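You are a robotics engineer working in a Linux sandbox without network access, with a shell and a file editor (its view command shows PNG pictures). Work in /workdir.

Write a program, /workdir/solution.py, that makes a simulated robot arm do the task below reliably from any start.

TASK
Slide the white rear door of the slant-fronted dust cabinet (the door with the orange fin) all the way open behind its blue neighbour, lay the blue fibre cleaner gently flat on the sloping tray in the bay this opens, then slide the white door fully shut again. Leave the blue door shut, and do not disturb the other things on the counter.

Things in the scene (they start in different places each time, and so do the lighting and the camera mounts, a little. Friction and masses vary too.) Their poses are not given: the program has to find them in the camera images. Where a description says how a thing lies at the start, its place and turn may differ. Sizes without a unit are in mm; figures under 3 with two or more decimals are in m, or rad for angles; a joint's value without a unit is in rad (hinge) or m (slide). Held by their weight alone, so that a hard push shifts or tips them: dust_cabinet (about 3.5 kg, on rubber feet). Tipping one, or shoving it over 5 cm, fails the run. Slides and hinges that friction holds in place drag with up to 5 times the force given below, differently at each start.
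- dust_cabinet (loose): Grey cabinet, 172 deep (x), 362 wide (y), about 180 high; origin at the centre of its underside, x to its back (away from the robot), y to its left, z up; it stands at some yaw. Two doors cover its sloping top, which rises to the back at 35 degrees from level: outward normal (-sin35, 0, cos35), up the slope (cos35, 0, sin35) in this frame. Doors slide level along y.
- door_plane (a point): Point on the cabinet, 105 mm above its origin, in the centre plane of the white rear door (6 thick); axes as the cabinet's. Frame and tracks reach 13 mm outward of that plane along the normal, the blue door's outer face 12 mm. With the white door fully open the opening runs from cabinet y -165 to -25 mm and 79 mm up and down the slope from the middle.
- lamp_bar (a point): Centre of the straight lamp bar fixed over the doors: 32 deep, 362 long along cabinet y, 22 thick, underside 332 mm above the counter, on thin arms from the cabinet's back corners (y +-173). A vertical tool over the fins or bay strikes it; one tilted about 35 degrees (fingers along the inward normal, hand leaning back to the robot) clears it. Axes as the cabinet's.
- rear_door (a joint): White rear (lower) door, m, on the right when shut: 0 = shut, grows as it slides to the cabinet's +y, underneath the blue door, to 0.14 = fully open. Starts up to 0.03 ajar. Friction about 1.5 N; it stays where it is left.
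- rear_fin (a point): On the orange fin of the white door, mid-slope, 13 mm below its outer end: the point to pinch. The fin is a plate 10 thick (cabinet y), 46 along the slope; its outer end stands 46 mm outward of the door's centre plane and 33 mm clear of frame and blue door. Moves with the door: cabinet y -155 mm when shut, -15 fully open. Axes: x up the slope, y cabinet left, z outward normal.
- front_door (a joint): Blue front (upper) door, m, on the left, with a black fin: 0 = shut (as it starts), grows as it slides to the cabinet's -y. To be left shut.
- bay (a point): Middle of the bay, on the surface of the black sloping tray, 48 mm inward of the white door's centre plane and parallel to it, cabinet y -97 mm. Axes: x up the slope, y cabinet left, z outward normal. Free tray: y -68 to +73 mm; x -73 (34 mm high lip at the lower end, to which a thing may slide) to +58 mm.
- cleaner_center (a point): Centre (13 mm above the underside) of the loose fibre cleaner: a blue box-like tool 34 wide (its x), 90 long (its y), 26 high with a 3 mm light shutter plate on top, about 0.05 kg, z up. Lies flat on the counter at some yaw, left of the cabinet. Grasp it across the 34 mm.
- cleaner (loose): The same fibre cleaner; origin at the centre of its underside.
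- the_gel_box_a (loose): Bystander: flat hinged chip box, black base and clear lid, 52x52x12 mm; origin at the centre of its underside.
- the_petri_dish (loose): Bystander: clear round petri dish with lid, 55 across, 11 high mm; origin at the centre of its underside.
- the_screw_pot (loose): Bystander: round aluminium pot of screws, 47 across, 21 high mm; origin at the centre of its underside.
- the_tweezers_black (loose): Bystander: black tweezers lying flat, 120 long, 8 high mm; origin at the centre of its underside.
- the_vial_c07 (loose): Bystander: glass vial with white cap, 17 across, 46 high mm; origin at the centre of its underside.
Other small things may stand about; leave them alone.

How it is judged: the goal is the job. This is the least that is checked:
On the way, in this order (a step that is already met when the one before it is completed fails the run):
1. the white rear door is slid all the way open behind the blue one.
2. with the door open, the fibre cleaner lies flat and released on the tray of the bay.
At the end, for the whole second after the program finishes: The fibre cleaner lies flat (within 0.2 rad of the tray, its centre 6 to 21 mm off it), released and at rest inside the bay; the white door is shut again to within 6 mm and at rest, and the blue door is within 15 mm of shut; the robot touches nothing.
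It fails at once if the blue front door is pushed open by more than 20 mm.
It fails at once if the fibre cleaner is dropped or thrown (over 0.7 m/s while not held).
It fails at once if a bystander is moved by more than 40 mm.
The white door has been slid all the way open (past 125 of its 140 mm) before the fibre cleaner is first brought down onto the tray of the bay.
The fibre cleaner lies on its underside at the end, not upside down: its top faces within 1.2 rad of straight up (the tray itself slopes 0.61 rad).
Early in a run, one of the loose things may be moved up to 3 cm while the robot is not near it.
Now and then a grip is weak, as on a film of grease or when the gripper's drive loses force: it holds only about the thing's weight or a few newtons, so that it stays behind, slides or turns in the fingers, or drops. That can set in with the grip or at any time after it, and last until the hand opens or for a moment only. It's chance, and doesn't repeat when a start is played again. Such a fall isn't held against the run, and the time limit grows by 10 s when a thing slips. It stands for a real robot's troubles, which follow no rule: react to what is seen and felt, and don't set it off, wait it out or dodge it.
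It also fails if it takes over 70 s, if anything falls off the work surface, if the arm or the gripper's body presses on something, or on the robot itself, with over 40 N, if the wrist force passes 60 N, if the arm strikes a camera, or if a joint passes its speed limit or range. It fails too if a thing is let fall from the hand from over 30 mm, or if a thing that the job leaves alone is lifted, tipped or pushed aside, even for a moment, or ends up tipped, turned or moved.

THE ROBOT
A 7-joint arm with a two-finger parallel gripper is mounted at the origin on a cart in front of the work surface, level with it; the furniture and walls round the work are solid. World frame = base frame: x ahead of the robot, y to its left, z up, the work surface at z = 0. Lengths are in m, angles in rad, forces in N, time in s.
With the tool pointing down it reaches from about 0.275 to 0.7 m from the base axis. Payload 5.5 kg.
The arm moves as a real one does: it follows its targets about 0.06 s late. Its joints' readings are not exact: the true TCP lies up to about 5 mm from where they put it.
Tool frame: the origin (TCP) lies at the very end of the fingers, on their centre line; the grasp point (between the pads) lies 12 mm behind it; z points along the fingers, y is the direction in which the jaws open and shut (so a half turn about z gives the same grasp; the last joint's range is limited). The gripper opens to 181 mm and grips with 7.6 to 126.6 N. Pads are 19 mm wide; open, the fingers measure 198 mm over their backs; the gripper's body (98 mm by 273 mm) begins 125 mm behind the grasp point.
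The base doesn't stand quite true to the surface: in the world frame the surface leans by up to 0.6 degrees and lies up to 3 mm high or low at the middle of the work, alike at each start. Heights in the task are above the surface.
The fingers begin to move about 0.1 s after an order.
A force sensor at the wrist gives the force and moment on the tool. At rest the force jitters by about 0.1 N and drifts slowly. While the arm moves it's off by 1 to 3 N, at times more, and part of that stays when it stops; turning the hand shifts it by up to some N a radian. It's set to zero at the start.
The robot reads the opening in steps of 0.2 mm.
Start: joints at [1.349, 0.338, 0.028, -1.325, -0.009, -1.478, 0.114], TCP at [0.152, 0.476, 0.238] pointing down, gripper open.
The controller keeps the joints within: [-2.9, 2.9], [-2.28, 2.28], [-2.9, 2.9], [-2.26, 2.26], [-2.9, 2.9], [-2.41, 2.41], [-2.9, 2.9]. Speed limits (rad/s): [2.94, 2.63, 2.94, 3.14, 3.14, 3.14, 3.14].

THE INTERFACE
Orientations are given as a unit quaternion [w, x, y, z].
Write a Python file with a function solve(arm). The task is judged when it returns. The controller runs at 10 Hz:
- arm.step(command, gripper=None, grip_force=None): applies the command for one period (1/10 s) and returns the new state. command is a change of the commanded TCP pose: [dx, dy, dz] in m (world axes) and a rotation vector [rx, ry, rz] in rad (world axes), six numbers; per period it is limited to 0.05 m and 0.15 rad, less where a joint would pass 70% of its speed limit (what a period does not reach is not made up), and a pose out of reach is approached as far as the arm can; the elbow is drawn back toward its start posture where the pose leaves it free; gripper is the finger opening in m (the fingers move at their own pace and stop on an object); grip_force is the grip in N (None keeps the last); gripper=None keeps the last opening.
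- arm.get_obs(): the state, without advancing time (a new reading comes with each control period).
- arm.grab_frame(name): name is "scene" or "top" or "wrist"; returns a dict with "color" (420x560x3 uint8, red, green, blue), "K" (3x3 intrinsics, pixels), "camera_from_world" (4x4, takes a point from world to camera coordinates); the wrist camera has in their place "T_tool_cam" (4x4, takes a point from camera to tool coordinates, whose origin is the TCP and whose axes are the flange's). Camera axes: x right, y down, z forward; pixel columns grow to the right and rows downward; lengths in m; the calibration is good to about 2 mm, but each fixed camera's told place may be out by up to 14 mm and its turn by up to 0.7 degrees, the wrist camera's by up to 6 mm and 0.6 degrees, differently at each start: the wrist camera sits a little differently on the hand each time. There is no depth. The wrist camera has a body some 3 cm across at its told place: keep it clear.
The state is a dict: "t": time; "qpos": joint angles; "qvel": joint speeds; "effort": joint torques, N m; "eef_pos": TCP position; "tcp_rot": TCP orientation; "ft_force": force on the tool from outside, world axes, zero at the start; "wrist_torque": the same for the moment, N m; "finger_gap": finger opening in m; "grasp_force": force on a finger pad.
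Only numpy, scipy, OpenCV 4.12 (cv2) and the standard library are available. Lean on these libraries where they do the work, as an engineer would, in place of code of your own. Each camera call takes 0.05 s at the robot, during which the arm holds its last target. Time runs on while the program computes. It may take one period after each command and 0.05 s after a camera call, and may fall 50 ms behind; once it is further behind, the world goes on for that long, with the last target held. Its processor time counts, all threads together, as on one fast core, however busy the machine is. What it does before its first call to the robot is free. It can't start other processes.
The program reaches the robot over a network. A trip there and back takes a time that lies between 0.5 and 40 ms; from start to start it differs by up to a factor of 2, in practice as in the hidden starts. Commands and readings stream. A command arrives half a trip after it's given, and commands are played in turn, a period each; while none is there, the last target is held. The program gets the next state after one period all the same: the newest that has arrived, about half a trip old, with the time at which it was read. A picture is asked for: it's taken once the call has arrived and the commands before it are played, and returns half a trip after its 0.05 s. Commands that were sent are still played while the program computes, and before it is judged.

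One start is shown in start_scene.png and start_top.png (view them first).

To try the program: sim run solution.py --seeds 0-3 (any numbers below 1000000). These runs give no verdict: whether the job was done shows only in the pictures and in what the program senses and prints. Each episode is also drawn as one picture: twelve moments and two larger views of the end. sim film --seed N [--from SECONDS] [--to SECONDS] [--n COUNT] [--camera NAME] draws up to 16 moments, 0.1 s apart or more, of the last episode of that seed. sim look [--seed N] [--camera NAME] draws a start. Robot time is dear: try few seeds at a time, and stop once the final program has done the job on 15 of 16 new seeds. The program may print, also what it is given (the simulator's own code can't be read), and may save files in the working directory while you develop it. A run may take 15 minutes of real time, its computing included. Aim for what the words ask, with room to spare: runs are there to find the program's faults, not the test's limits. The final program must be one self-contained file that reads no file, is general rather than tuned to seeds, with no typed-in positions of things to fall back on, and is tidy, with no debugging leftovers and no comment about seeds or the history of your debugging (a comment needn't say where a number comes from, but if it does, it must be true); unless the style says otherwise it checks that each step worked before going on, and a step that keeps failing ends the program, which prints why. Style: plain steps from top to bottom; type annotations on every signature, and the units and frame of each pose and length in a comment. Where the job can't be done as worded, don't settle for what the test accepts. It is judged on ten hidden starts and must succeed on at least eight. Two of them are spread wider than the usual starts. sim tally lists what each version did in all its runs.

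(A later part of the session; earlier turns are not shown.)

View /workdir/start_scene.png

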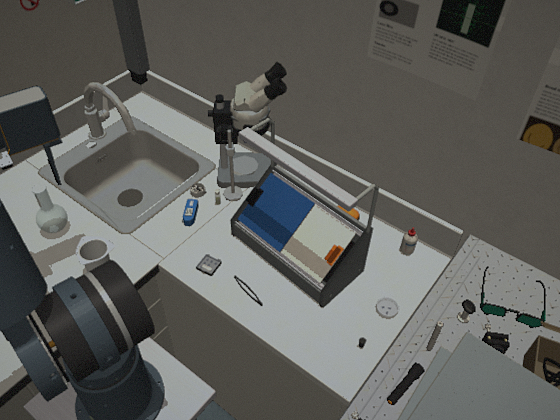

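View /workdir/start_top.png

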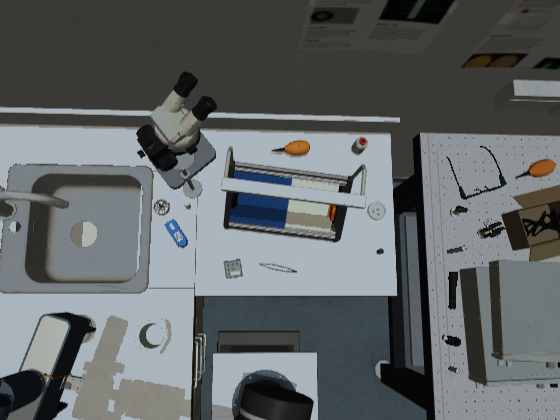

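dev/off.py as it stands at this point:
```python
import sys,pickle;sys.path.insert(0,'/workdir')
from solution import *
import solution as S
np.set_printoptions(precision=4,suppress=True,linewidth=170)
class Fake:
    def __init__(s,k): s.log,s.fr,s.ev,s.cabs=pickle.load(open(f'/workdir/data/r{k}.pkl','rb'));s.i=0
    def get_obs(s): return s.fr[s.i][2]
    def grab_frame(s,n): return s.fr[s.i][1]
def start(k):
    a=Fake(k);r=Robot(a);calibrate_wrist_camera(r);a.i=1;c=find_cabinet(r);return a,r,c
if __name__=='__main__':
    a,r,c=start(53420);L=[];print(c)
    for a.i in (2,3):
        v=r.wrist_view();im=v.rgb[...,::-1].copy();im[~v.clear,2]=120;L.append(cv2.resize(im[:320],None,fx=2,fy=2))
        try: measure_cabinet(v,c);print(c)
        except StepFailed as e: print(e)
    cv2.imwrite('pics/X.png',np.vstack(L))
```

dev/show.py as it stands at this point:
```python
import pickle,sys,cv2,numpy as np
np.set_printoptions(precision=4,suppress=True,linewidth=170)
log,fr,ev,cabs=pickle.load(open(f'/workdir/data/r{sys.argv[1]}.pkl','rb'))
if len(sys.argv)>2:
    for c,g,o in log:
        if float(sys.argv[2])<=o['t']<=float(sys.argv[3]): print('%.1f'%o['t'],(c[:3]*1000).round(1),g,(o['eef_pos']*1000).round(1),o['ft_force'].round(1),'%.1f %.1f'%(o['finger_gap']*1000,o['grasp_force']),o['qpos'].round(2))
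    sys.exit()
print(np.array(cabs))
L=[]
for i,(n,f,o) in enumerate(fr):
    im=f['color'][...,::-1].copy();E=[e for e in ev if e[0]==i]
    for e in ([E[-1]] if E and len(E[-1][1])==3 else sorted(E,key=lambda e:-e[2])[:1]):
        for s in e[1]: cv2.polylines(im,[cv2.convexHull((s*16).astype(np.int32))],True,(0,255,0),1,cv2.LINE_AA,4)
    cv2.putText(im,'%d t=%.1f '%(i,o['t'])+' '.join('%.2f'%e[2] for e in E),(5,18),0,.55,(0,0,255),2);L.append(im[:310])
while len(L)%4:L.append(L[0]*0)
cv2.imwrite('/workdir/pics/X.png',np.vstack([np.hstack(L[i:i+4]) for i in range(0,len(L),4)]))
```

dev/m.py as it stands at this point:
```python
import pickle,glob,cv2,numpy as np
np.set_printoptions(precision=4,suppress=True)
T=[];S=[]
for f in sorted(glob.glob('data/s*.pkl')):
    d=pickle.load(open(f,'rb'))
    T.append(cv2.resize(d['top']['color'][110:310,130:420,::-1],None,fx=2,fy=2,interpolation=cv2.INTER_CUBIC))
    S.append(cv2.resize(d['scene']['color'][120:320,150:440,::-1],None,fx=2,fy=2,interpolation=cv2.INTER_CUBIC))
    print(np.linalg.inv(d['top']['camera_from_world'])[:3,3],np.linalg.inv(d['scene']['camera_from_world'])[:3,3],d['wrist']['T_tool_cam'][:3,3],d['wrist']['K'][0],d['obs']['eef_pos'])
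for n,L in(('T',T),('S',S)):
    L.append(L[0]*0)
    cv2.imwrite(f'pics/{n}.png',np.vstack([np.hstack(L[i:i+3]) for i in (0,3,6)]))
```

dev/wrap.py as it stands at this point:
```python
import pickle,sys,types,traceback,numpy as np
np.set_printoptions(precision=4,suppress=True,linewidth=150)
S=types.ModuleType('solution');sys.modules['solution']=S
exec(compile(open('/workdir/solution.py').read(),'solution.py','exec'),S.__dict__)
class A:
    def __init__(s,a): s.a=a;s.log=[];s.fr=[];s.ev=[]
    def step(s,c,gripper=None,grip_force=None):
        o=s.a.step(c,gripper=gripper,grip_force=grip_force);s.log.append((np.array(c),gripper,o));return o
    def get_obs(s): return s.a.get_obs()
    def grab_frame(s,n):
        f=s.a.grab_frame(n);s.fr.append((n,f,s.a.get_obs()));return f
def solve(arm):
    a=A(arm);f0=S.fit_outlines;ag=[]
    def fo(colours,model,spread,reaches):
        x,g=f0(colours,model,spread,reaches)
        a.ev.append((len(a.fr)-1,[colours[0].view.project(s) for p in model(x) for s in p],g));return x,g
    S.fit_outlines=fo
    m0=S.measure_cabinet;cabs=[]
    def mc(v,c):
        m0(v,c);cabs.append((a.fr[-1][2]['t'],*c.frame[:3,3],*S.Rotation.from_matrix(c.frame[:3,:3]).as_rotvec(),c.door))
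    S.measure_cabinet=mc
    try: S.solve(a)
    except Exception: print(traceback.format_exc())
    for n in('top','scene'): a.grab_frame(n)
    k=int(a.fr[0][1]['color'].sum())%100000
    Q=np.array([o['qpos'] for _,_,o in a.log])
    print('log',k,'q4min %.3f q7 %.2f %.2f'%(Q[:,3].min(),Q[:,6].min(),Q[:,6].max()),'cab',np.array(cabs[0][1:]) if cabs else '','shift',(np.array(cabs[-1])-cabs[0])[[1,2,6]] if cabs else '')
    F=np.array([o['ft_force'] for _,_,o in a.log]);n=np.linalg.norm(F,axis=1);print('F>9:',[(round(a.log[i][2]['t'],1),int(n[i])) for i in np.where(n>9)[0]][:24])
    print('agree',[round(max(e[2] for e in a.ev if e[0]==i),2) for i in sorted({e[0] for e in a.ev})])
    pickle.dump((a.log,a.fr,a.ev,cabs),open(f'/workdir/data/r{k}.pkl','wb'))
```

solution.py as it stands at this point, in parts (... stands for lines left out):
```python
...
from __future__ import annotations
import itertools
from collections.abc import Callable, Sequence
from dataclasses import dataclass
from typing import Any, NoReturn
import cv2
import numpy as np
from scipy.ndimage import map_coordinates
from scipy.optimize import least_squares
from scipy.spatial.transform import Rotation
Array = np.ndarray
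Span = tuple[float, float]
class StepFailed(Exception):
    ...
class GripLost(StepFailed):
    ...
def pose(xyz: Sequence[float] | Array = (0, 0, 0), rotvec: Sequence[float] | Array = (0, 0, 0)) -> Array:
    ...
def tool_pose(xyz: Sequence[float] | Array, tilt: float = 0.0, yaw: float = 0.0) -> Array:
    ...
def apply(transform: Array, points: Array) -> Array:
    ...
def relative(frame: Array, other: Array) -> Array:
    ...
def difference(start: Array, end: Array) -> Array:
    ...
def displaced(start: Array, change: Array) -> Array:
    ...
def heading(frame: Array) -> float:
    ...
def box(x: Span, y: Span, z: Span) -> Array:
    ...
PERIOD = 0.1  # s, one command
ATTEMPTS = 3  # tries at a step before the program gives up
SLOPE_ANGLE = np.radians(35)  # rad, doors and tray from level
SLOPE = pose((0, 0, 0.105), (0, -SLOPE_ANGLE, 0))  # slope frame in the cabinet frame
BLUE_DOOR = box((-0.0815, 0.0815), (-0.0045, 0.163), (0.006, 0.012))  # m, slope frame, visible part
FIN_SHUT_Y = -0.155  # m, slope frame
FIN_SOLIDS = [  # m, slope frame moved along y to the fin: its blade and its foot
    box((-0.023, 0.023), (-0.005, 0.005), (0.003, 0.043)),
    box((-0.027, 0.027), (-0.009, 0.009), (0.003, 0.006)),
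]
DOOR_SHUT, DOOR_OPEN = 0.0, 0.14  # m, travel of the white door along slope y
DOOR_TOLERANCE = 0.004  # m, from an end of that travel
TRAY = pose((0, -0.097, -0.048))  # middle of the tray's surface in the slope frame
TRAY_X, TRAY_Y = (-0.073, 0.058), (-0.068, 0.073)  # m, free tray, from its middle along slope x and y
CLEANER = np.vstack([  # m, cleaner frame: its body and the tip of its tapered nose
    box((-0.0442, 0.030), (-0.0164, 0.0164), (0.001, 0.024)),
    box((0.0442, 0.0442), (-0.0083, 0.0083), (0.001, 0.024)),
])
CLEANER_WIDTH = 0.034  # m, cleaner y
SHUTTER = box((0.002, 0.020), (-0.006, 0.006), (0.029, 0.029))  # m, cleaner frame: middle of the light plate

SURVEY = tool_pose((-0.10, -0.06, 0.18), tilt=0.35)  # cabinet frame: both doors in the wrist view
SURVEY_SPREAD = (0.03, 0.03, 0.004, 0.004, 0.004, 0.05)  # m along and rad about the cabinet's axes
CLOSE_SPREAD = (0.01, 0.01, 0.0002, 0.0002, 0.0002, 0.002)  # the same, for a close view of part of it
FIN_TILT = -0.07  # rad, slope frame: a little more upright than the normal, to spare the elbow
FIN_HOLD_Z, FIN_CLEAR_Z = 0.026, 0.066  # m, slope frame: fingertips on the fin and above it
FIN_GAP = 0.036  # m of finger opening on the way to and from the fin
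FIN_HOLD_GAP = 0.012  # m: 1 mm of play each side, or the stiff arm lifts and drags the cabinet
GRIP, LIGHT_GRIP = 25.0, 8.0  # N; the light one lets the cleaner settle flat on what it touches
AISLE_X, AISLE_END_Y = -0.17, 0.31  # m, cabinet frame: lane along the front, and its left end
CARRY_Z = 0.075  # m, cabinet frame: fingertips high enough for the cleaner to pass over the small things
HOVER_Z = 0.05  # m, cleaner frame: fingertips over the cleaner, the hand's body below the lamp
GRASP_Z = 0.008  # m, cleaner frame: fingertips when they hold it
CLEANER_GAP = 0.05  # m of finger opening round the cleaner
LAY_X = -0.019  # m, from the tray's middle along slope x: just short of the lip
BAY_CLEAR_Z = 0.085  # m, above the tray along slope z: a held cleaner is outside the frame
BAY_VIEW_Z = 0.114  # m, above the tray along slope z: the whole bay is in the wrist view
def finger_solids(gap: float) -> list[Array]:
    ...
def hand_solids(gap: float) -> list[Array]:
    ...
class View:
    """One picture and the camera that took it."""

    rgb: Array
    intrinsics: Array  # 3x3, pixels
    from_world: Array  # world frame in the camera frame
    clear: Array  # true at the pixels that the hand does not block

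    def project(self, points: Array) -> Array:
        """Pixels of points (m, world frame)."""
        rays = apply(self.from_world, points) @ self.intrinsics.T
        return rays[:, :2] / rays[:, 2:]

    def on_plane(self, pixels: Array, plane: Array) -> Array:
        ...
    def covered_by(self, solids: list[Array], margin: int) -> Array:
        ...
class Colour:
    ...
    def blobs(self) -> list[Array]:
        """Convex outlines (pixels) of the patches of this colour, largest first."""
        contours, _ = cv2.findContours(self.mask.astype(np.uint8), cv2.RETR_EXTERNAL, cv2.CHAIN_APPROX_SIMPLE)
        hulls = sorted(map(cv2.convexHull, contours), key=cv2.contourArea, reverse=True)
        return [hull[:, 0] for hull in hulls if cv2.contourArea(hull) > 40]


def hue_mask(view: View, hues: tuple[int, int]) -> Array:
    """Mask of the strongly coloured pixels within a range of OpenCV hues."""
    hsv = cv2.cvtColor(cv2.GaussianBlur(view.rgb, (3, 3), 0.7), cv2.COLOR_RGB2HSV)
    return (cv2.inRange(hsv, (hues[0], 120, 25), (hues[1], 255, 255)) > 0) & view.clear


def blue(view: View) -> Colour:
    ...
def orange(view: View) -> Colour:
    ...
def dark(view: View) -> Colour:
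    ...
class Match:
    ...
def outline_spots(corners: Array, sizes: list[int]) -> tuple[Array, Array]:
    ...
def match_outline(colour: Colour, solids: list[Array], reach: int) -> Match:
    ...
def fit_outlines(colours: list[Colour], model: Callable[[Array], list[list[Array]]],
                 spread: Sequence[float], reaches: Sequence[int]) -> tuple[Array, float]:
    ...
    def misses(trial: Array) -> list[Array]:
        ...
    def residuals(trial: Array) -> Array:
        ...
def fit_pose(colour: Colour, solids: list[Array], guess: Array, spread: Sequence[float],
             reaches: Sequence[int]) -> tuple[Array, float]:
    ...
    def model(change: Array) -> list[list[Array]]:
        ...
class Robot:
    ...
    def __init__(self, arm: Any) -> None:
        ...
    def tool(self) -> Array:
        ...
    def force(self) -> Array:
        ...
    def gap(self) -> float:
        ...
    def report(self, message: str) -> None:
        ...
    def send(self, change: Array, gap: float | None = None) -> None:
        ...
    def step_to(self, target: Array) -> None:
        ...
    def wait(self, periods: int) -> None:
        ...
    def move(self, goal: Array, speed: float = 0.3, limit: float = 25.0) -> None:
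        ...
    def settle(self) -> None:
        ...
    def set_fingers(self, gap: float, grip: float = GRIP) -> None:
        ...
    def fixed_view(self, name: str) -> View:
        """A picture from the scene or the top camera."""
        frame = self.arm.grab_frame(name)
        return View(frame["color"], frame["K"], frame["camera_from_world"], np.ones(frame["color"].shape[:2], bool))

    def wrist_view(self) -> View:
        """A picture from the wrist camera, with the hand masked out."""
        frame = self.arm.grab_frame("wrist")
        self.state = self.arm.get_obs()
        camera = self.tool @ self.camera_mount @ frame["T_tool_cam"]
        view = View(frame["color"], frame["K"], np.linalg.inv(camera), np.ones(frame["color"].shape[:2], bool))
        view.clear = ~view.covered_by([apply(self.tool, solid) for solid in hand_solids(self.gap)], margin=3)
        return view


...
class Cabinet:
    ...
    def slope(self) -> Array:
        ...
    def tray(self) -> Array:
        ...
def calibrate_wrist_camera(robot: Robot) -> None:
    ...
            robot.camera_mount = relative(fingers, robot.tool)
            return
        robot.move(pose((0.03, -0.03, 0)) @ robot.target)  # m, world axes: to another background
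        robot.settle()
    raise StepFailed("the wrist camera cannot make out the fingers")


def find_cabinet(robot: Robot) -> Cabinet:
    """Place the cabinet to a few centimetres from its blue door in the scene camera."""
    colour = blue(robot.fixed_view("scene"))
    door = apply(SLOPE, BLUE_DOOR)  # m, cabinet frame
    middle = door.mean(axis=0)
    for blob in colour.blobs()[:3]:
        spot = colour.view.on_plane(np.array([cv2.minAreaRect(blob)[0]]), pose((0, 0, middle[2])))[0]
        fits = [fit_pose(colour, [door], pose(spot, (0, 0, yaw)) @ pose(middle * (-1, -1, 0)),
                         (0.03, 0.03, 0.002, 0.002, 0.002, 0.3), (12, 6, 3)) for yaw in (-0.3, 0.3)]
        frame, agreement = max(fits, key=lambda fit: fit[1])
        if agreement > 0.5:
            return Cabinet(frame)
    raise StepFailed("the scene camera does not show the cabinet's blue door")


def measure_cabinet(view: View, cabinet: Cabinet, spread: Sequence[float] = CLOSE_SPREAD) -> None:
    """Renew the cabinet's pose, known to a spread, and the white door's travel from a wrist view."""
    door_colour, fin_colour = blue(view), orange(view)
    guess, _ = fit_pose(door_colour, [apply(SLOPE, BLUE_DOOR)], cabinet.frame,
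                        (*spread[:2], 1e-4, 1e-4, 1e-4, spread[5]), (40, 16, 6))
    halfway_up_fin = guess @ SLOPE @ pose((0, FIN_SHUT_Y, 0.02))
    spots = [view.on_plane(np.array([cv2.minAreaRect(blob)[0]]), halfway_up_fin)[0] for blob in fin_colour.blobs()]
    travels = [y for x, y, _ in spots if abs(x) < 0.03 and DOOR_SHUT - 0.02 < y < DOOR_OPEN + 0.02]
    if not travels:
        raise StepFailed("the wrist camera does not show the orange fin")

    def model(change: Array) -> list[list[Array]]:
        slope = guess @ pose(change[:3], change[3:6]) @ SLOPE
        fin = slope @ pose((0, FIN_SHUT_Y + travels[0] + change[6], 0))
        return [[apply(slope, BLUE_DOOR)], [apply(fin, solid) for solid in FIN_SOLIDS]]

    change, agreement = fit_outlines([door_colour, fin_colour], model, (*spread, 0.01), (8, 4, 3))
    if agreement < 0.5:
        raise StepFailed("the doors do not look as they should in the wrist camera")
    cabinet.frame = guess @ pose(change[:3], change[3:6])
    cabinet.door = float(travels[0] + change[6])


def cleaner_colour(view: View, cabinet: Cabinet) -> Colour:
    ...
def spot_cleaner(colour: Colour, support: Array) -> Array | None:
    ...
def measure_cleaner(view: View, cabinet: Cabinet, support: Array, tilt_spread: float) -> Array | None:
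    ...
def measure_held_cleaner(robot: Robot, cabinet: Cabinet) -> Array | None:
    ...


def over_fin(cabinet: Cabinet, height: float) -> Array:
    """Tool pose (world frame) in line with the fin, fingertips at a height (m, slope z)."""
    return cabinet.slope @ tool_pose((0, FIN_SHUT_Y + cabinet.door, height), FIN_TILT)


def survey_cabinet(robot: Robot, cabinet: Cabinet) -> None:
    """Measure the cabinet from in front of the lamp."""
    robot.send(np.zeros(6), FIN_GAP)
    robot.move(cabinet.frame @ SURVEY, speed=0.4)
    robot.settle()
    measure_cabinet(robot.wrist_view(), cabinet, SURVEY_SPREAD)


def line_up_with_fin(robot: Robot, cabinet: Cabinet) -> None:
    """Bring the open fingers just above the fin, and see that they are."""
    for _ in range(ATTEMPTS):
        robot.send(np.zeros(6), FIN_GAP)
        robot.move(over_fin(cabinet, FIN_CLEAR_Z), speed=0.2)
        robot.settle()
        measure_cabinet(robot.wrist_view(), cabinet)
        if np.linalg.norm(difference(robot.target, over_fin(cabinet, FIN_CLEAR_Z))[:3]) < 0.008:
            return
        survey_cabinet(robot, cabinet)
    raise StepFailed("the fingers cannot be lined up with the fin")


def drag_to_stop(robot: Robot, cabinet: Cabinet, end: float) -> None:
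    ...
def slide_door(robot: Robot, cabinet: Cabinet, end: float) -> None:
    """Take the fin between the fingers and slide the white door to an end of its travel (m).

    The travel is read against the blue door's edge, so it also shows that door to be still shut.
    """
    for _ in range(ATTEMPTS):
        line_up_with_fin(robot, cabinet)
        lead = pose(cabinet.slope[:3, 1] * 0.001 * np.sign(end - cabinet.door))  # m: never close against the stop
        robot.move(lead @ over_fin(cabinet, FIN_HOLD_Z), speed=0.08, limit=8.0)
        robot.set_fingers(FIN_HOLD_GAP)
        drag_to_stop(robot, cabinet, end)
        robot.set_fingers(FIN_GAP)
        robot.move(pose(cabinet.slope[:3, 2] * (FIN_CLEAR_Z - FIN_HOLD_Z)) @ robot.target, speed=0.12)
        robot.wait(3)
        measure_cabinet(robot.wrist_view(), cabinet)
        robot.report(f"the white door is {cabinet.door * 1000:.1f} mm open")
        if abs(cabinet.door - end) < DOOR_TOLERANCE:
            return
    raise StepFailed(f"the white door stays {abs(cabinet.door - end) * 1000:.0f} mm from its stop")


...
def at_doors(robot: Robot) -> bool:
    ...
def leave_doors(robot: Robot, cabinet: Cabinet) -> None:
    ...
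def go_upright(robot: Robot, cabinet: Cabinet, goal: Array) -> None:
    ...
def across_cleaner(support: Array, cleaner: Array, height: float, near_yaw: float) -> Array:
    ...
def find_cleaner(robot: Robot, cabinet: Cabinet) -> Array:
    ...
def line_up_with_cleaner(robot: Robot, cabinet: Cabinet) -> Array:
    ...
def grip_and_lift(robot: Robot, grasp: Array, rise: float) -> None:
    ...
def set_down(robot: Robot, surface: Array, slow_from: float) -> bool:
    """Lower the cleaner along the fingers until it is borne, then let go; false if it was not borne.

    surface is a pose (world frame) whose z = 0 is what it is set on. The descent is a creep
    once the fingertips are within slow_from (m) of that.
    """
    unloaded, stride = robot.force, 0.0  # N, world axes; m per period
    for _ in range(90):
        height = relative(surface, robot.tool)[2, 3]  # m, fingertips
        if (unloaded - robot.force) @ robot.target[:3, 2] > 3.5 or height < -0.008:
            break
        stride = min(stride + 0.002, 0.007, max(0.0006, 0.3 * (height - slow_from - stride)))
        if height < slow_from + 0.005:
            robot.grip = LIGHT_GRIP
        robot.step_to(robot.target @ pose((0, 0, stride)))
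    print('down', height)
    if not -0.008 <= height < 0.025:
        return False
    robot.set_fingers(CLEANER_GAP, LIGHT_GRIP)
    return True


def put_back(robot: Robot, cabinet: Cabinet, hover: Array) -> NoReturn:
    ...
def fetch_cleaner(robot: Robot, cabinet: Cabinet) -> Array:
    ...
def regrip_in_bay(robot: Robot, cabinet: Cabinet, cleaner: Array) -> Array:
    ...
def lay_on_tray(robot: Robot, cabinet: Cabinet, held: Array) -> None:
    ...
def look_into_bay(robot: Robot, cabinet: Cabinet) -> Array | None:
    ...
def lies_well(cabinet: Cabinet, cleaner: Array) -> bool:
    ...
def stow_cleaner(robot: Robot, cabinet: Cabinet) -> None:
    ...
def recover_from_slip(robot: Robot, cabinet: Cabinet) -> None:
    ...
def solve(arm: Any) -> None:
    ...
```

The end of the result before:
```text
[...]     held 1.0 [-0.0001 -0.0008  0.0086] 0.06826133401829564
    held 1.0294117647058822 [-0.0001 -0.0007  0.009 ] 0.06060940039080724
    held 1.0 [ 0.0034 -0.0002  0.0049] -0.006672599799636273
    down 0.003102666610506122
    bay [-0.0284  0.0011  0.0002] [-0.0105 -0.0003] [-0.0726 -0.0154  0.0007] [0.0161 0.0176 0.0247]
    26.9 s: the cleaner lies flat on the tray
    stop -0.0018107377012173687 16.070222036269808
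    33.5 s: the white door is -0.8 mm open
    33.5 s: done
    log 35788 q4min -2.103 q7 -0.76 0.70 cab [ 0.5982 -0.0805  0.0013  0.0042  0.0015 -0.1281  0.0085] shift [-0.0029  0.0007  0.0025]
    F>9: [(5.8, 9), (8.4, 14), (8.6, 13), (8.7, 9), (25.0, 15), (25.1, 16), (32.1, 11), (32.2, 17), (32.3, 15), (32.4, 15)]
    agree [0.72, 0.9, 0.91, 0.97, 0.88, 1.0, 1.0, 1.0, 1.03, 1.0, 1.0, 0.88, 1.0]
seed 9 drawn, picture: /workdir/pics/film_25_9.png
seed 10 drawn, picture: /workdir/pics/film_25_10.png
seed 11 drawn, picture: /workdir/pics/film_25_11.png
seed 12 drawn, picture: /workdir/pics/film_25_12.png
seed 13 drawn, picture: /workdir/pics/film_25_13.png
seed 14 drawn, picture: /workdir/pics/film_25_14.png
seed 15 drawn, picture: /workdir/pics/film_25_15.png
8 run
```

```bash
cd /workdir; sed -i "s/    a=A(arm);/    a=A(arm);a.log.append((np.zeros(6),None,arm.get_obs()));/" dev/wrap.py; sim run dev/wrap.py --seeds 8 | grep log; cat > dev/c4.py <<'E'
from off import *
import glob,os
k=os.path.basename(max(glob.glob('data/r*.pkl'),key=os.path.getmtime))[1:-4];print(k)
L=[]
for k,i in((k,1),(5176,1),(5176,2),(87761,1)):
    a=Fake(k);r=Robot(a);a.i=i;v=r.fixed_view('') if i==1 else r.wrist_view()
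    im=v.rgb[...,::-1].copy();h=cv2.cvtColor(cv2.GaussianBlur(v.rgb,(3,3),.7),cv2.COLOR_RGB2HSV)
    m=im.copy();m[blue(v).mask]=(0,255,0);m[orange(v).mask]=(0,0,255)
    for e in a.ev:
        if e[0]==i:
            print(e[2])
            for s in e[1]: cv2.polylines(im,[cv2.convexHull((s*16).astype(np.int32))],True,(0,255,0),1,cv2.LINE_AA,4)
    L.append(np.hstack([im,m,cv2.cvtColor(h[...,1],cv2.COLOR_GRAY2BGR)])[:340])
cv2.imwrite('pics/X.png',np.vstack(L))
E
python3 dev/c4.py
```

View /workdir/pics/X.png

```text
    log 1123 q4min -1.326 q7 0.11 0.11 cab  shift 
1123
0.30985915492957744
0.2328767123287671
0.2876712328767123
0.21052631578947367
0.0
0.0
0.24
0.7123287671232876
0.5454545454545454
0.5454545454545454
0.7532467532467533
0.7662337662337663
```

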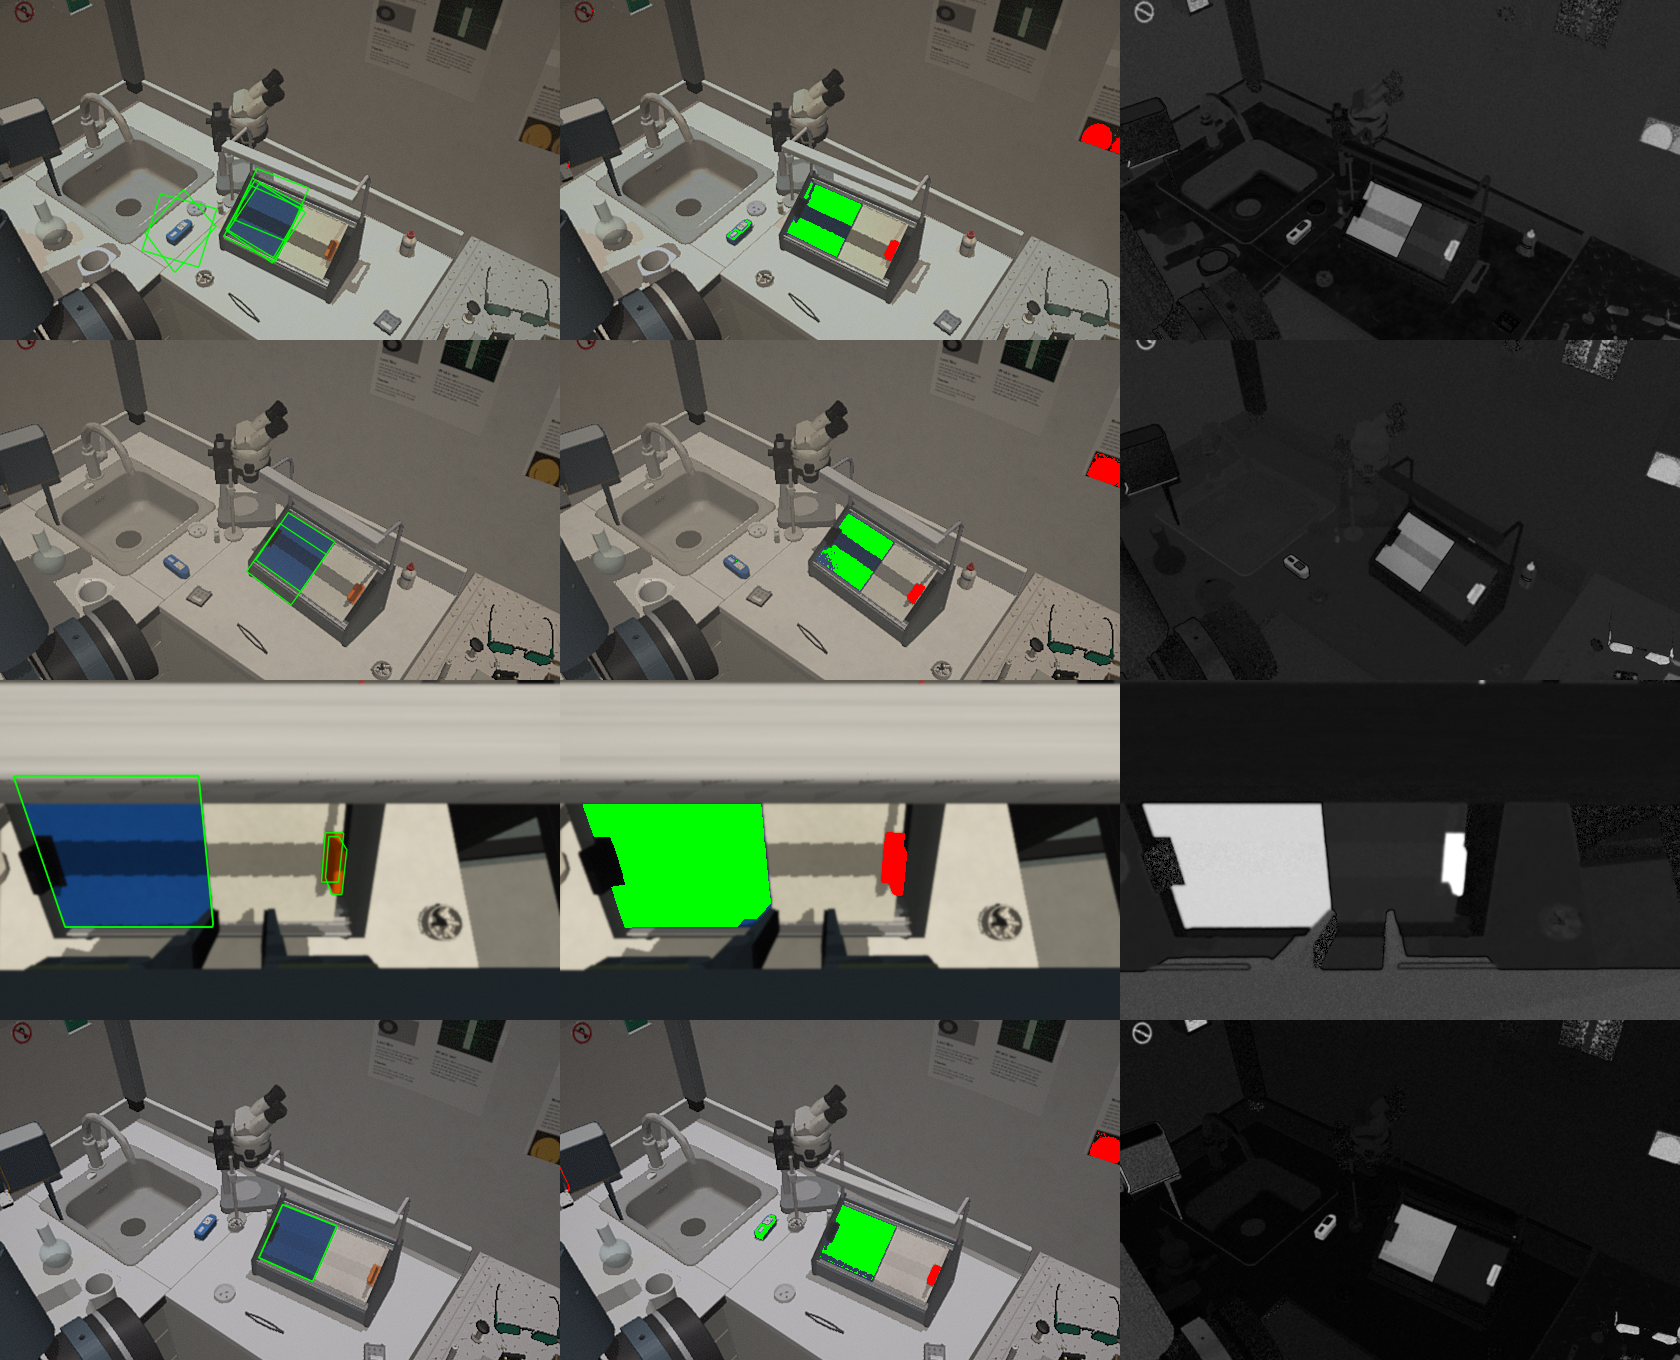

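```bash
cd /workdir; python3 - <<'E'
s=open('solution.py').read()
def rep(a,b):
    global s
    assert s.count(a)==1,a
    s=s.replace(a,b)
i=s.index("def hue_mask");j=s.index("def dark")
s=s[:i]+'''def white_balanced(rgb: Array) -> Array:
    """A picture without the tint of the light, taking most of its bright pixels to be grey."""
    pixels = rgb[::6, ::6].reshape(-1, 3) + 1.0
    bright = pixels[pixels.min(axis=1) >= np.median(pixels.min(axis=1))]
    tint = np.median(bright / bright.mean(axis=1, keepdims=True), axis=0)
    return cv2.transform(rgb, np.diag(tint.min() / tint))


def coloured(view: View, hues: tuple[int, int], strong: int, weak: int) -> Colour:
    """A colour given by a range of OpenCV hues and by its strongest and weakest RGB channels."""
    strength = view.rgb[..., strong].astype(np.float32) - view.rgb[..., weak]
    hsv = cv2.cvtColor(cv2.GaussianBlur(view.rgb, (3, 3), 0.7), cv2.COLOR_RGB2HSV)
    mask = cv2.inRange(hsv, (hues[0], 95, 20), (hues[1], 255, 255)) > 0
    return Colour(view, mask & (strength > 12) & view.clear, strength)


def blue(view: View) -> Colour:
    """The blue of the front door and of the cleaner."""
    return coloured(view, (101, 120), strong=2, weak=0)


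def orange(view: View) -> Colour:
    """The orange of the fin."""
    return coloured(view, (4, 20), strong=0, weak=2)


'''+s[j:]
rep('''        return View(frame["color"], frame["K"], frame["camera_from_world"], np.ones(frame["color"].shape[:2], bool))
''','''        return View.of(frame, frame["camera_from_world"])
''')
rep('''        view = View(frame["color"], frame["K"], np.linalg.inv(camera), np.ones(frame["color"].shape[:2], bool))
''','''        view = View.of(frame, np.linalg.inv(camera))
''')
rep('''    def project(self''','''    @classmethod
    def of(cls, frame: dict[str, Array], from_world: Array) -> View:
        """The view in a grabbed frame, given the world frame in its camera's frame."""
        rgb = white_balanced(frame["color"])
        return cls(rgb, frame["K"], from_world, np.ones(rgb.shape[:2], bool))

    def project(self''')
i=s.index("def find_cabinet");j=s.index("def measure_cabinet")
s=s[:i]+'''def find_cabinet(robot: Robot) -> Cabinet:
    """Place the cabinet to a few centimetres from its blue door in the fixed cameras."""
    door = apply(SLOPE, BLUE_DOOR)  # m, cabinet frame
    middle = door.mean(axis=0)
    places = []  # x, y (m) and yaw (rad) in the world frame, one per camera
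    for name in ("scene", "top"):
        colour = blue(robot.fixed_view(name))
        bridge = np.ones((19, 1), np.uint8)  # pixels: spans the lamp bar or its shadow across the door
        colour.mask = cv2.morphologyEx(colour.mask.astype(np.uint8), cv2.MORPH_CLOSE, bridge) > 0
        for blob in colour.blobs()[:3]:
            spot = colour.view.on_plane(np.array([cv2.minAreaRect(blob)[0]]), pose((0, 0, middle[2])))[0]
            fits = [fit_pose(colour, [door], pose(spot, (0, 0, yaw)) @ pose(middle * (-1, -1, 0)),
                             (0.03, 0.03, 0.001, 0.001, 0.001, 0.3), (12, 6, 3)) for yaw in (-0.25, 0.25)]
            frame, agreement = max(fits, key=lambda fit: fit[1])
            if agreement > 0.5:
                places.append((*frame[:2, 3], heading(frame)))
                break
    if not places:
        raise StepFailed("neither fixed camera shows the cabinet's blue door")
    x, y, yaw = np.mean(places, axis=0)
    return Cabinet(pose((x, y, 0), (0, 0, yaw)))


'''+s[j:]
i=s.index("def survey_cabinet");j=s.index("def line_up_with_fin")
s=s[:i]+'''def survey_cabinet(robot: Robot, cabinet: Cabinet) -> None:
    """Measure the cabinet from in front of the lamp, again if it was not where it was thought to be."""
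    robot.send(np.zeros(6), FIN_GAP)
    for _ in range(ATTEMPTS + 1):
        robot.move(cabinet.frame @ SURVEY, speed=0.4)
        robot.settle()
        seen = measure_cabinet(robot.wrist_view(), cabinet, SURVEY_SPREAD)
        if not seen:
            cabinet.frame = cabinet.frame @ pose((-0.02, 0, 0))  # m: from further back the lamp hides less
        elif np.linalg.norm(difference(robot.target, cabinet.frame @ SURVEY)[:3]) < 0.02:
            return
    raise StepFailed("the wrist camera cannot make out the blue door and the orange fin")


'''+s[j:]
rep('''= CLOSE_SPREAD) -> None:
    """Renew the cabinet's pose, known to a spread, and the white door's travel from a wrist view."""''','''= CLOSE_SPREAD) -> bool:
    """Renew the cabinet's pose, known to a spread, and the white door's travel; false if not seen."""''')
rep('''        raise StepFailed("the wrist camera does not show the orange fin")''','''        return False''')
rep('''        raise StepFailed("the doors do not look as they should in the wrist camera")''','''        return False''')
rep('''    cabinet.door = float(travels[0] + change[6])
''','''    cabinet.door = float(travels[0] + change[6])
    return True
''')
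rep('''        measure_cabinet(robot.wrist_view(), cabinet)
        if np.linalg.norm(difference(robot.target, over_fin''','''        seen = measure_cabinet(robot.wrist_view(), cabinet)
        if seen and np.linalg.norm(difference(robot.target, over_fin''')
rep('''        measure_cabinet(robot.wrist_view(), cabinet)
        robot.report(f"the white''','''        if not measure_cabinet(robot.wrist_view(), cabinet):
            survey_cabinet(robot, cabinet)
        robot.report(f"the white''')
rep("tool_pose((-0.10, -0.06, 0.18), tilt=0.35)","tool_pose((-0.11, -0.06, 0.18), tilt=0.35)")
open('solution.py','w').write(s)
s=open('dev/wrap.py').read().replace("        m0(v,c,*k);cabs","        r=m0(v,c,*k);cabs").replace("c.door))\n","c.door));return r\n");open('dev/wrap.py','w').write(s)
E
cat > dev/c5.py <<'E'
from off import *
import glob,time
fp=S.fit_pose;ag=[]
def f(*a):
    r=fp(*a);ag.append(round(r[1],2));return r
S.fit_pose=f
class F2:
    def __init__(s,d):s.d=d
    def get_obs(s):return s.d['obs']
    def grab_frame(s,n):return s.d[n]
D=[pickle.load(open(p,'rb')) for p in sorted(glob.glob('data/s*.pkl'))]
for p in sorted(glob.glob('data/r*.pkl')):
    l,fr,_,cabs=pickle.load(open(p,'rb'));D.append(dict(obs=fr[0][2],wrist=fr[0][1],scene=fr[1][1],top=[f for f in fr if f[0]=='top'][0][1],cab=cabs[0][1:] if cabs else None,p=p))
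L=[]
for d in D:
    ag.clear();r=Robot(F2(d));calibrate_wrist_camera(r);t=time.time();c=find_cabinet(r);t=time.time()-t
    cl=[spot_cleaner(cleaner_colour(r.fixed_view(n),c),c.frame) for n in('top','scene')]
    print(d.get('p'),ag,round(t,2),c.frame[:2,3],round(heading(c.frame),3),np.array(d['cab'])[[0,1,5]] if d.get('cab') else '',[None if x is None else np.r_[x[:2,3],heading(x)%np.pi].round(2) for x in cl])
    v=r.fixed_view('scene');m=v.rgb[...,::-1].copy();m[blue(v).mask]=(0,255,0);L.append(m[140:420,0:390])
while len(L)%5:L.append(L[0]*0)
cv2.imwrite('pics/X.png',np.vstack([np.hstack(L[i:i+5]) for i in range(0,len(L),5)]))
E
python3 dev/c5.py
```

View /workdir/pics/X.png

```text
None [0.72, 0.92, 0.93, 0.87, 0.87] 0.06 [ 0.5983 -0.0226] 0.13  [array([0.52, 0.3 , 1.63]), array([0.53, 0.28, 1.64])]
None [0.73, 0.9, 0.9, 0.88, 0.87] 0.06 [ 0.589  -0.0763] -0.129  [array([0.53, 0.26, 1.19]), array([0.51, 0.27, 1.17])]
None [0.72, 0.92, 0.91, 0.87, 0.87] 0.06 [ 0.5748 -0.0961] 0.026  [array([0.5 , 0.25, 2.82]), array([0.5 , 0.25, 2.77])]
None [0.72, 0.92, 0.9, 0.84, 0.87] 0.05 [ 0.6109 -0.0882] -0.156  [array([0.49, 0.31, 2.05]), array([0.49, 0.32, 2.01])]
None [0.73, 0.9, 0.9, 0.87, 0.86] 0.06 [ 0.6139 -0.0643] -0.134  [array([0.43, 0.2 , 2.58]), array([0.42, 0.2 , 2.59])]
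None [0.71, 0.92, 0.92, 0.87, 0.87] 0.07 [ 0.5936 -0.0467] -0.06  [array([0.48, 0.27, 0.55]), array([0.47, 0.26, 0.58])]
None [0.72, 0.92, 0.92, 0.87, 0.87] 0.06 [ 0.6298 -0.0994] 0.104  [array([0.57, 0.28, 0.16]), array([0.58, 0.3 , 0.18])]
None [0.72, 0.92, 0.92, 0.86, 0.86] 0.05 [ 0.605  -0.0372] -0.088  [array([0.42, 0.27, 0.02]), array([0.41, 0.27, 3.11])]
data/r1123.pkl [0.72, 0.92, 0.92, 0.85, 0.87] 0.05 [ 0.5986 -0.0377] 0.083  [array([0.46, 0.26, 0.01]), array([0.47, 0.27, 0.04])]
data/r31131.pkl [0.72, 0.94, 0.94, 0.58, 0.6] 0.07 [ 0.6294 -0.0768] 0.078 [ 0.6233 -0.0921  0.0799] [array([0.42, 0.26, 0.81]), array([0.42, 0.25, 0.76])]
data/r33131.pkl [0.72, 0.92, 0.93, 0.65, 0.65] 0.04 [ 0.6123 -0.06  ] 0.105 [ 0.6209 -0.0852  0.105 ] [array([0.51, 0.25, 2.94]), array([0.51, 0.26, 2.93])]
data/r35788.pkl [0.72, 0.9, 0.9, 0.48, 0.48, 0.06, 0.04] 0.07 [ 0.5981 -0.0801] -0.137 [ 0.5982 -0.0805 -0.1281] [array([0.48, 0.25, 3.12]), array([0.5 , 0.26, 3.13])]
data/r40974.pkl [0.73, 0.92, 0.92, 0.54, 0.54] 0.06 [ 0.5601 -0.073 ] -0.141 [ 0.5787 -0.0744 -0.1445] [array([0.42, 0.29, 1.27]), array([0.41, 0.3 , 1.26])]
data/r42891.pkl [0.72, 0.88, 0.88, 0.56, 0.53] 0.06 [ 0.5862 -0.032 ] -0.104 [ 0.5864 -0.0374 -0.1009] [array([0.52, 0.29, 1.6 ]), array([0.5 , 0.26, 1.55])]
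data/r43338.pkl [0.71, 0.92, 0.92, 0.54, 0.54] 0.06 [ 0.5932 -0.0463] -0.059 [ 0.5983 -0.0499 -0.0581] [array([0.49, 0.25, 0.56]), array([0.47, 0.26, 0.57])]
data/r45605.pkl [0.73, 0.9, 0.9, 0.57, 0.57] 0.04 [ 0.6132 -0.0639] -0.137 [ 0.6269 -0.0736 -0.1298] [array([0.42, 0.21, 2.58]), array([0.42, 0.2 , 2.58])]
data/r47133.pkl [0.72, 0.92, 0.92, 0.54, 0.56] 0.06 [ 0.616 -0.033] -0.089 [ 0.6306 -0.0347 -0.0853] [array([0.42, 0.27, 0.02]), array([0.41, 0.27, 3.11])]
data/r5176.pkl [0.73, 0.92, 0.92, 0.55, 0.55] 0.04 [ 0.6261 -0.0787] -0.114 [ 0.6147 -0.0879 -0.1128] [array([0.45, 0.28, 1.49]), array([0.46, 0.28, 1.47])]
data/r53420.pkl [0.72, 0.92, 0.92, 0.66, 0.66] 0.04 [ 0.5748 -0.0953] 0.026 [ 0.5757 -0.097   0.021 ] [array([0.48, 0.25, 2.84]), array([0.5 , 0.25, 2.82])]
data/r68023.pkl [0.72, 0.92, 0.92, 0.49, 0.48, 0.0, 0.0] 0.09 [ 0.6251 -0.04  ] -0.074 [ 0.6381 -0.0665 -0.0744] [array([0.44, 0.33, 1.09]), array([0.43, 0.31, 1.07])]
data/r87761.pkl [0.72, 0.92, 0.92, 0.46, 0.46, 0.04, 0.06] 0.06 [ 0.6358 -0.0885] 0.107 [ 0.6233 -0.1091  0.0945] [array([0.55, 0.27, 0.17]), array([0.58, 0.3 , 0.19])]
```

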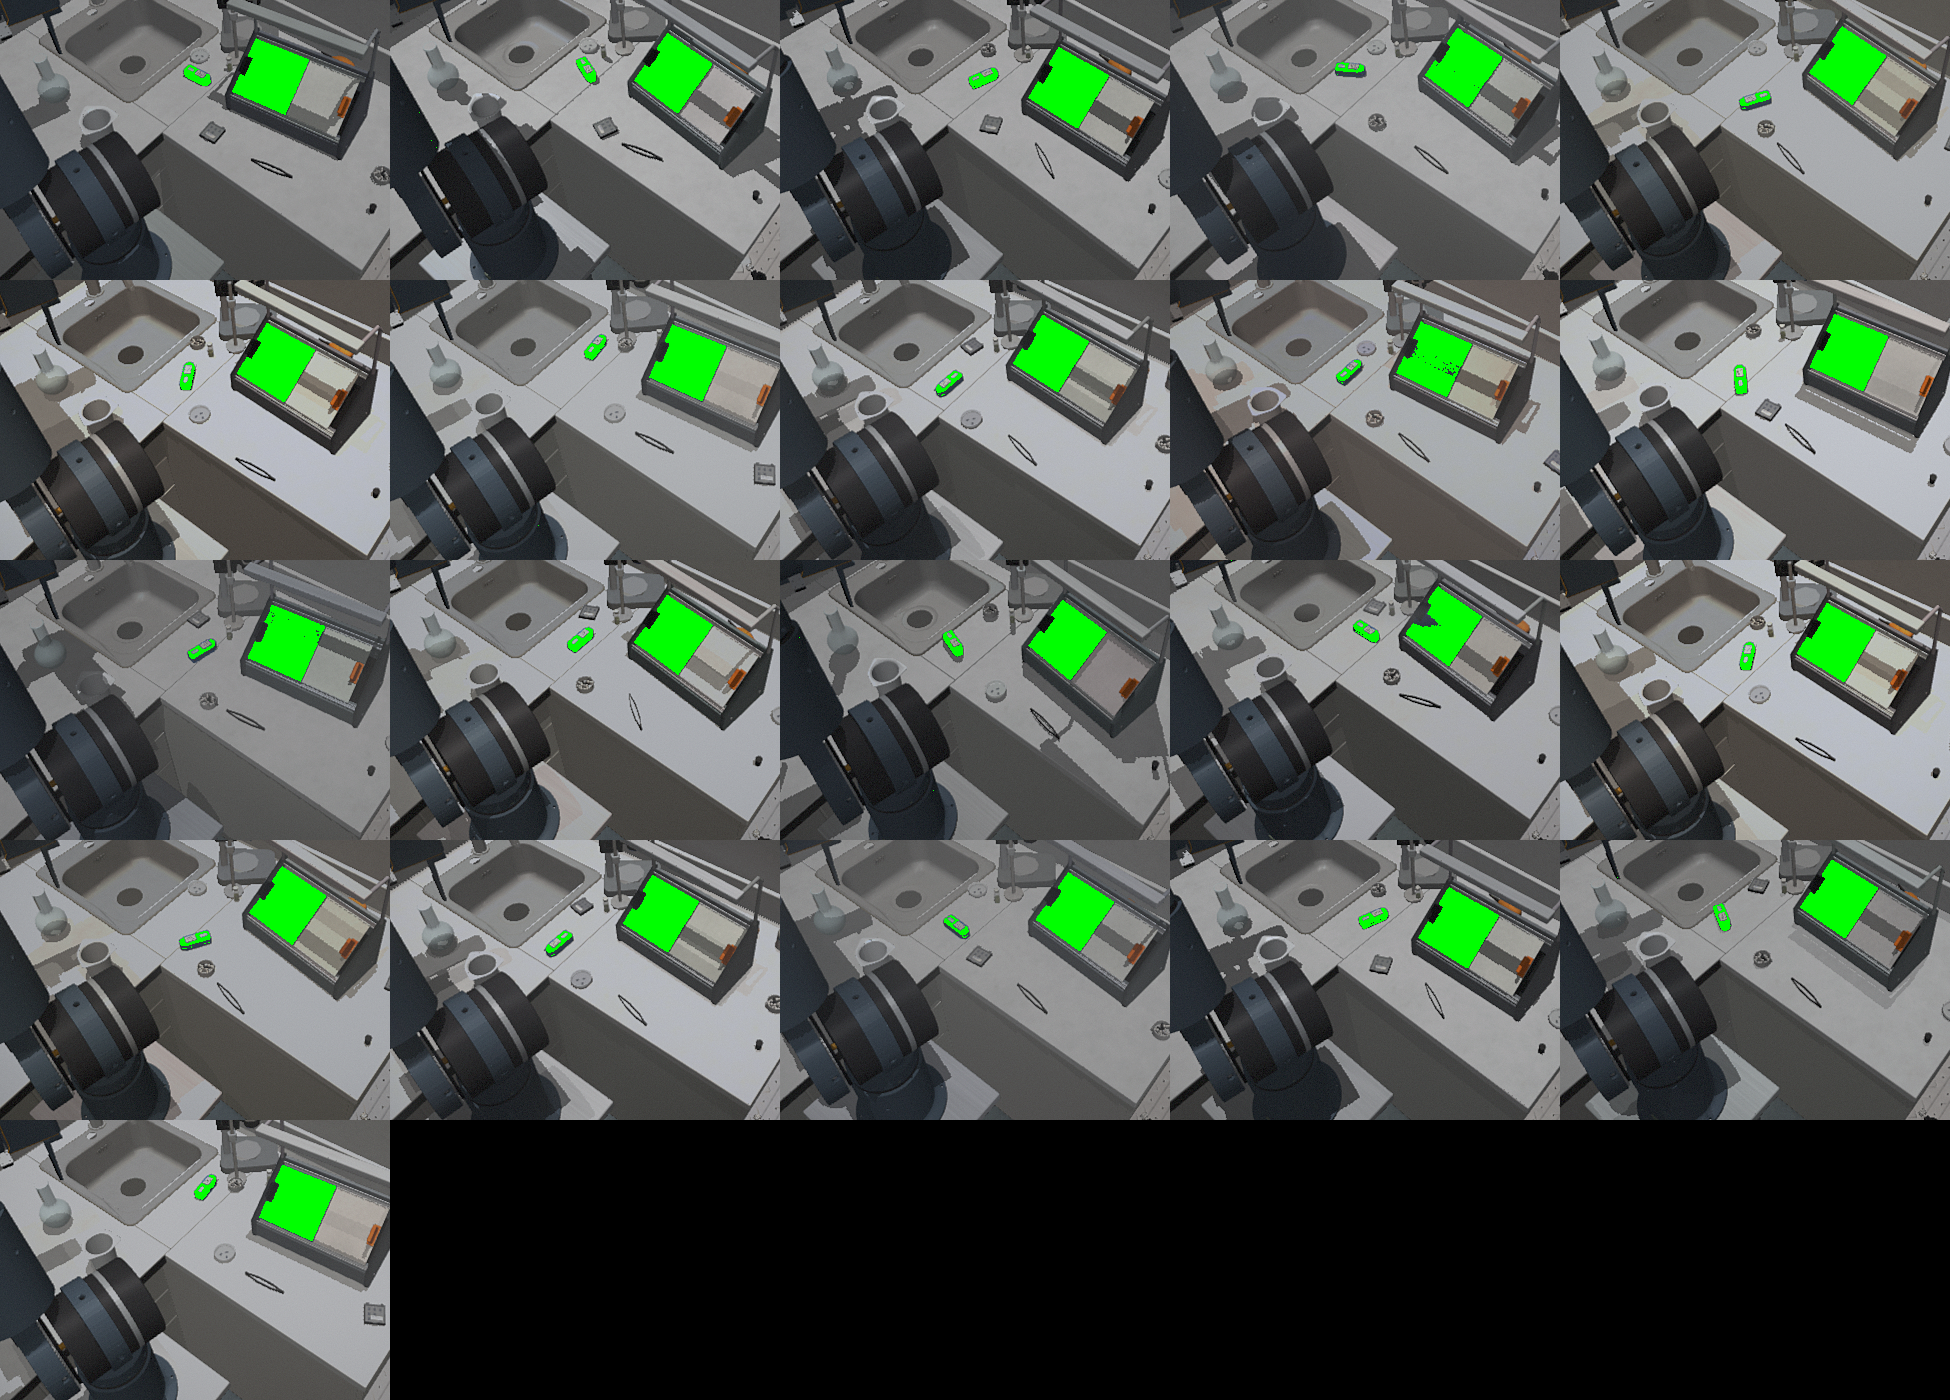

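```bash
cd /workdir; sed -i 's/pixels.min(axis=1) >= np.median(pixels.min(axis=1))\]/pixels.min(axis=1) >= np.percentile(pixels.min(axis=1), 70)]/' solution.py
cat > dev/mk.py <<'E'
import sys
s=open('/workdir/dev/wrap.py').read()
name,cond,gap,n=sys.argv[1:5]
s=s.replace("""        o=s.a.step(""",f"""        o=s.a.get_obs();g=getattr(s,'inj',-1)
        if g<0 and o['grasp_force']>5 and abs(o['finger_gap']-.034)<.002:
            p=o['eef_pos'];tilt=np.arccos(-S.Rotation.from_quat(o['tcp_rot'],scalar_first=True).as_matrix()[2,2].clip(-1,1));s.n=getattr(s,'n',0)+1
            if {cond}: s.inj=g=0;print('INJECT',o['t'],p)
        if 0<=g<={n}: gripper={gap} if g<{n} else 0.0;s.inj+=1
        o=s.a.step(""")
open(f'/workdir/dev/{name}.py','w').write(s)
E
python3 dev/mk.py ia "s.n>2" 0.04 6; python3 dev/mk.py ib "p[1]<0.05" 0.04 2; python3 dev/mk.py ic "tilt>0.55" 0.04 2; python3 dev/mk.py id "tilt>0.2" 0.04 2
(sim run dev/ia.py --seeds 8; sim run dev/ib.py --seeds 16; sim run dev/ic.py --seeds 17; sim run dev/id.py --seeds 18) | grep -v "^    stop -\|F>9"
```

```text
seed 8: ran (39.29 s)
  peaks (forces smoothed over 0.04 s; joint_speed as a share of its limit): {'wrist_N': 17.39, 'joint_speed': 0.44}
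  printed:
    9.6 s: the white door is 140.4 mm open
    INJECT 15.7917 [0.4779 0.2731 0.0088]
    held 0.7441860465116279 [-0.0029  0.0079  0.0193] 0.10595240053949596
    16.8 s: the cleaner slipped out of the fingers
    held 1.0 [-0.      0.      0.0084] 0.02315588606371174
    held 1.0 [ 0.0001 -0.      0.0084] 0.0146734558547938
    held 0.9428571428571428 [0.0015 0.0002 0.0058] -0.007511311755186505
    down 0.007804953731630482
    bay [-0.0279  0.      0.0029] [-0.0315 -0.0042] [-0.0721 -0.0166  0.0025] [0.0171 0.0166 0.0284]
    30.1 s: the cleaner lies flat on the tray
    37.9 s: the white door is -0.2 mm open
    37.9 s: done
    log 1123 q4min -2.033 q7 -1.18 0.67 cab [ 0.5908 -0.0354  0.0007  0.0034 -0.0024  0.0828  0.0205] shift [-0.0026 -0.0007  0.0013]
    agree [0.72, 0.92, 0.87, 0.92, 1.0, 0.88, 1.0, 1.0, 0.74, 1.0, 1.0, 1.0, 0.94, 1.0, 0.88, 1.0]
seed 8 drawn, picture: /workdir/pics/film_27_8.png
1 run
seed 16: ran (44.47 s)
  peaks (forces smoothed over 0.04 s; joint_speed as a share of its limit): {'wrist_N': 21.64, 'joint_speed': 0.45}
  printed:
    9.9 s: the white door is 140.2 mm open
    held 1.0 [ 0.0017 -0.0003  0.0075] 0.040556957835678135
    INJECT 21.3583 [0.4396 0.0398 0.0786]
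    21.9 s: the cleaner slipped out of the fingers
    held 0.925 [-0.     -0.0007  0.0104] 0.002046391351035249
    held 1.0 [-0.0004 -0.0006  0.0102] 0.017469338713744315
    held 0.9024390243902439 [0.003  0.0001 0.0045] 0.047427343895071604
    down 0.004941818908008211
    bay [-0.0274 -0.0014  0.0032] [-0.0442  0.0043] [-0.0727 -0.0179  0.0022] [0.0167 0.0152 0.0292]
    36.4 s: the cleaner lies flat on the tray
    43.0 s: the white door is -0.2 mm open
    43.0 s: done
    log 61458 q4min -2.038 q7 -0.95 0.63 cab [ 0.6043 -0.0803  0.0015  0.0022  0.0002 -0.0498  0.0265] shift [-0.0026 -0.0006  0.0023]
    agree [0.72, 0.92, 0.9, 0.92, 1.0, 0.89, 0.99, 1.0, 1.0, 1.0, 1.01, 0.93, 1.0, 0.9, 0.99, 0.89, 1.0]
seed 16 drawn, picture: /workdir/pics/film_28_16.png
1 run
seed 17: ran (34.97 s)
  peaks (forces smoothed over 0.04 s; joint_speed as a share of its limit): {'wrist_N': 31.19, 'joint_speed': 0.41}
  printed:
    10.8 s: the white door is 139.8 mm open
    held 0.9210526315789473 [ 0.0006 -0.0005  0.0094] 0.042672104957548085
    held 0.972972972972973 [ 0.0006 -0.0006  0.0101] 0.0360815962627827
    INJECT 21.6917 [ 0.591  -0.1562  0.1206]
    held 0.9230769230769231 [0.0034 0.0001 0.0034] 0.08358179157445339
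    22.3 s: the cleaner slipped out of the fingers
    bay [-0.035  -0.0004  0.0039] [-0.0903 -0.0037] [-0.0818 -0.0213  0.0009] [0.0104 0.0192 0.0319]
    down 0.0014803985261413466
    33.5 s: stopped: the hand met something in its way
    log 25704 q4min -1.933 q7 -1.12 0.80 cab [ 0.6256 -0.0551  0.0007  0.0022 -0.0016  0.1203  0.012 ] shift [-0.0011 -0.0001  0.0006]
    agree [0.72, 0.92, 0.86, 0.92, 0.92, 1.0, 0.88, 1.0, 1.0, 0.92, 0.97, 0.92, 0.64]
seed 17 drawn, picture: /workdir/pics/film_29_17.png
1 run
seed 18: ran (45.94 s)
  peaks (forces smoothed over 0.04 s; joint_speed as a share of its limit): {'wrist_N': 33.4, 'joint_speed': 0.51}
  printed:
    10.0 s: the white door is 140.3 mm open
    held 0.8974358974358975 [-0.0014  0.0001  0.0073] 0.006715403640853181
    held 0.9230769230769231 [-0.0012  0.0001  0.0078] 0.03508174217610888
    INJECT 24.4917 [ 0.4714 -0.2049  0.1086]
    25.0 s: the cleaner slipped out of the fingers
    held 0.868421052631579 [-0.0032  0.0001  0.0077] 0.008777537099560733
    held 0.8918918918918919 [-0.0029  0.0001  0.0079] 0.03862623710695656
    held 0.868421052631579 [-0.0015  0.0005  0.0041] 0.09338597156892546
    down 5.484791624588148e-05
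    44.5 s: stopped: the hand met something in its way
    log 28007 q4min -1.974 q7 -2.63 0.52 cab [ 0.588  -0.1003  0.0012  0.0057 -0.003   0.0562  0.0269] shift [-0.0015  0.001   0.0007]
    agree [0.72, 0.92, 0.97, 0.92, 1.0, 0.89, 0.99, 0.99, 0.9, 0.92, 0.99, 0.99, 0.87, 0.89, 0.87]
seed 18 drawn, picture: /workdir/pics/film_30_18.png
1 run
```

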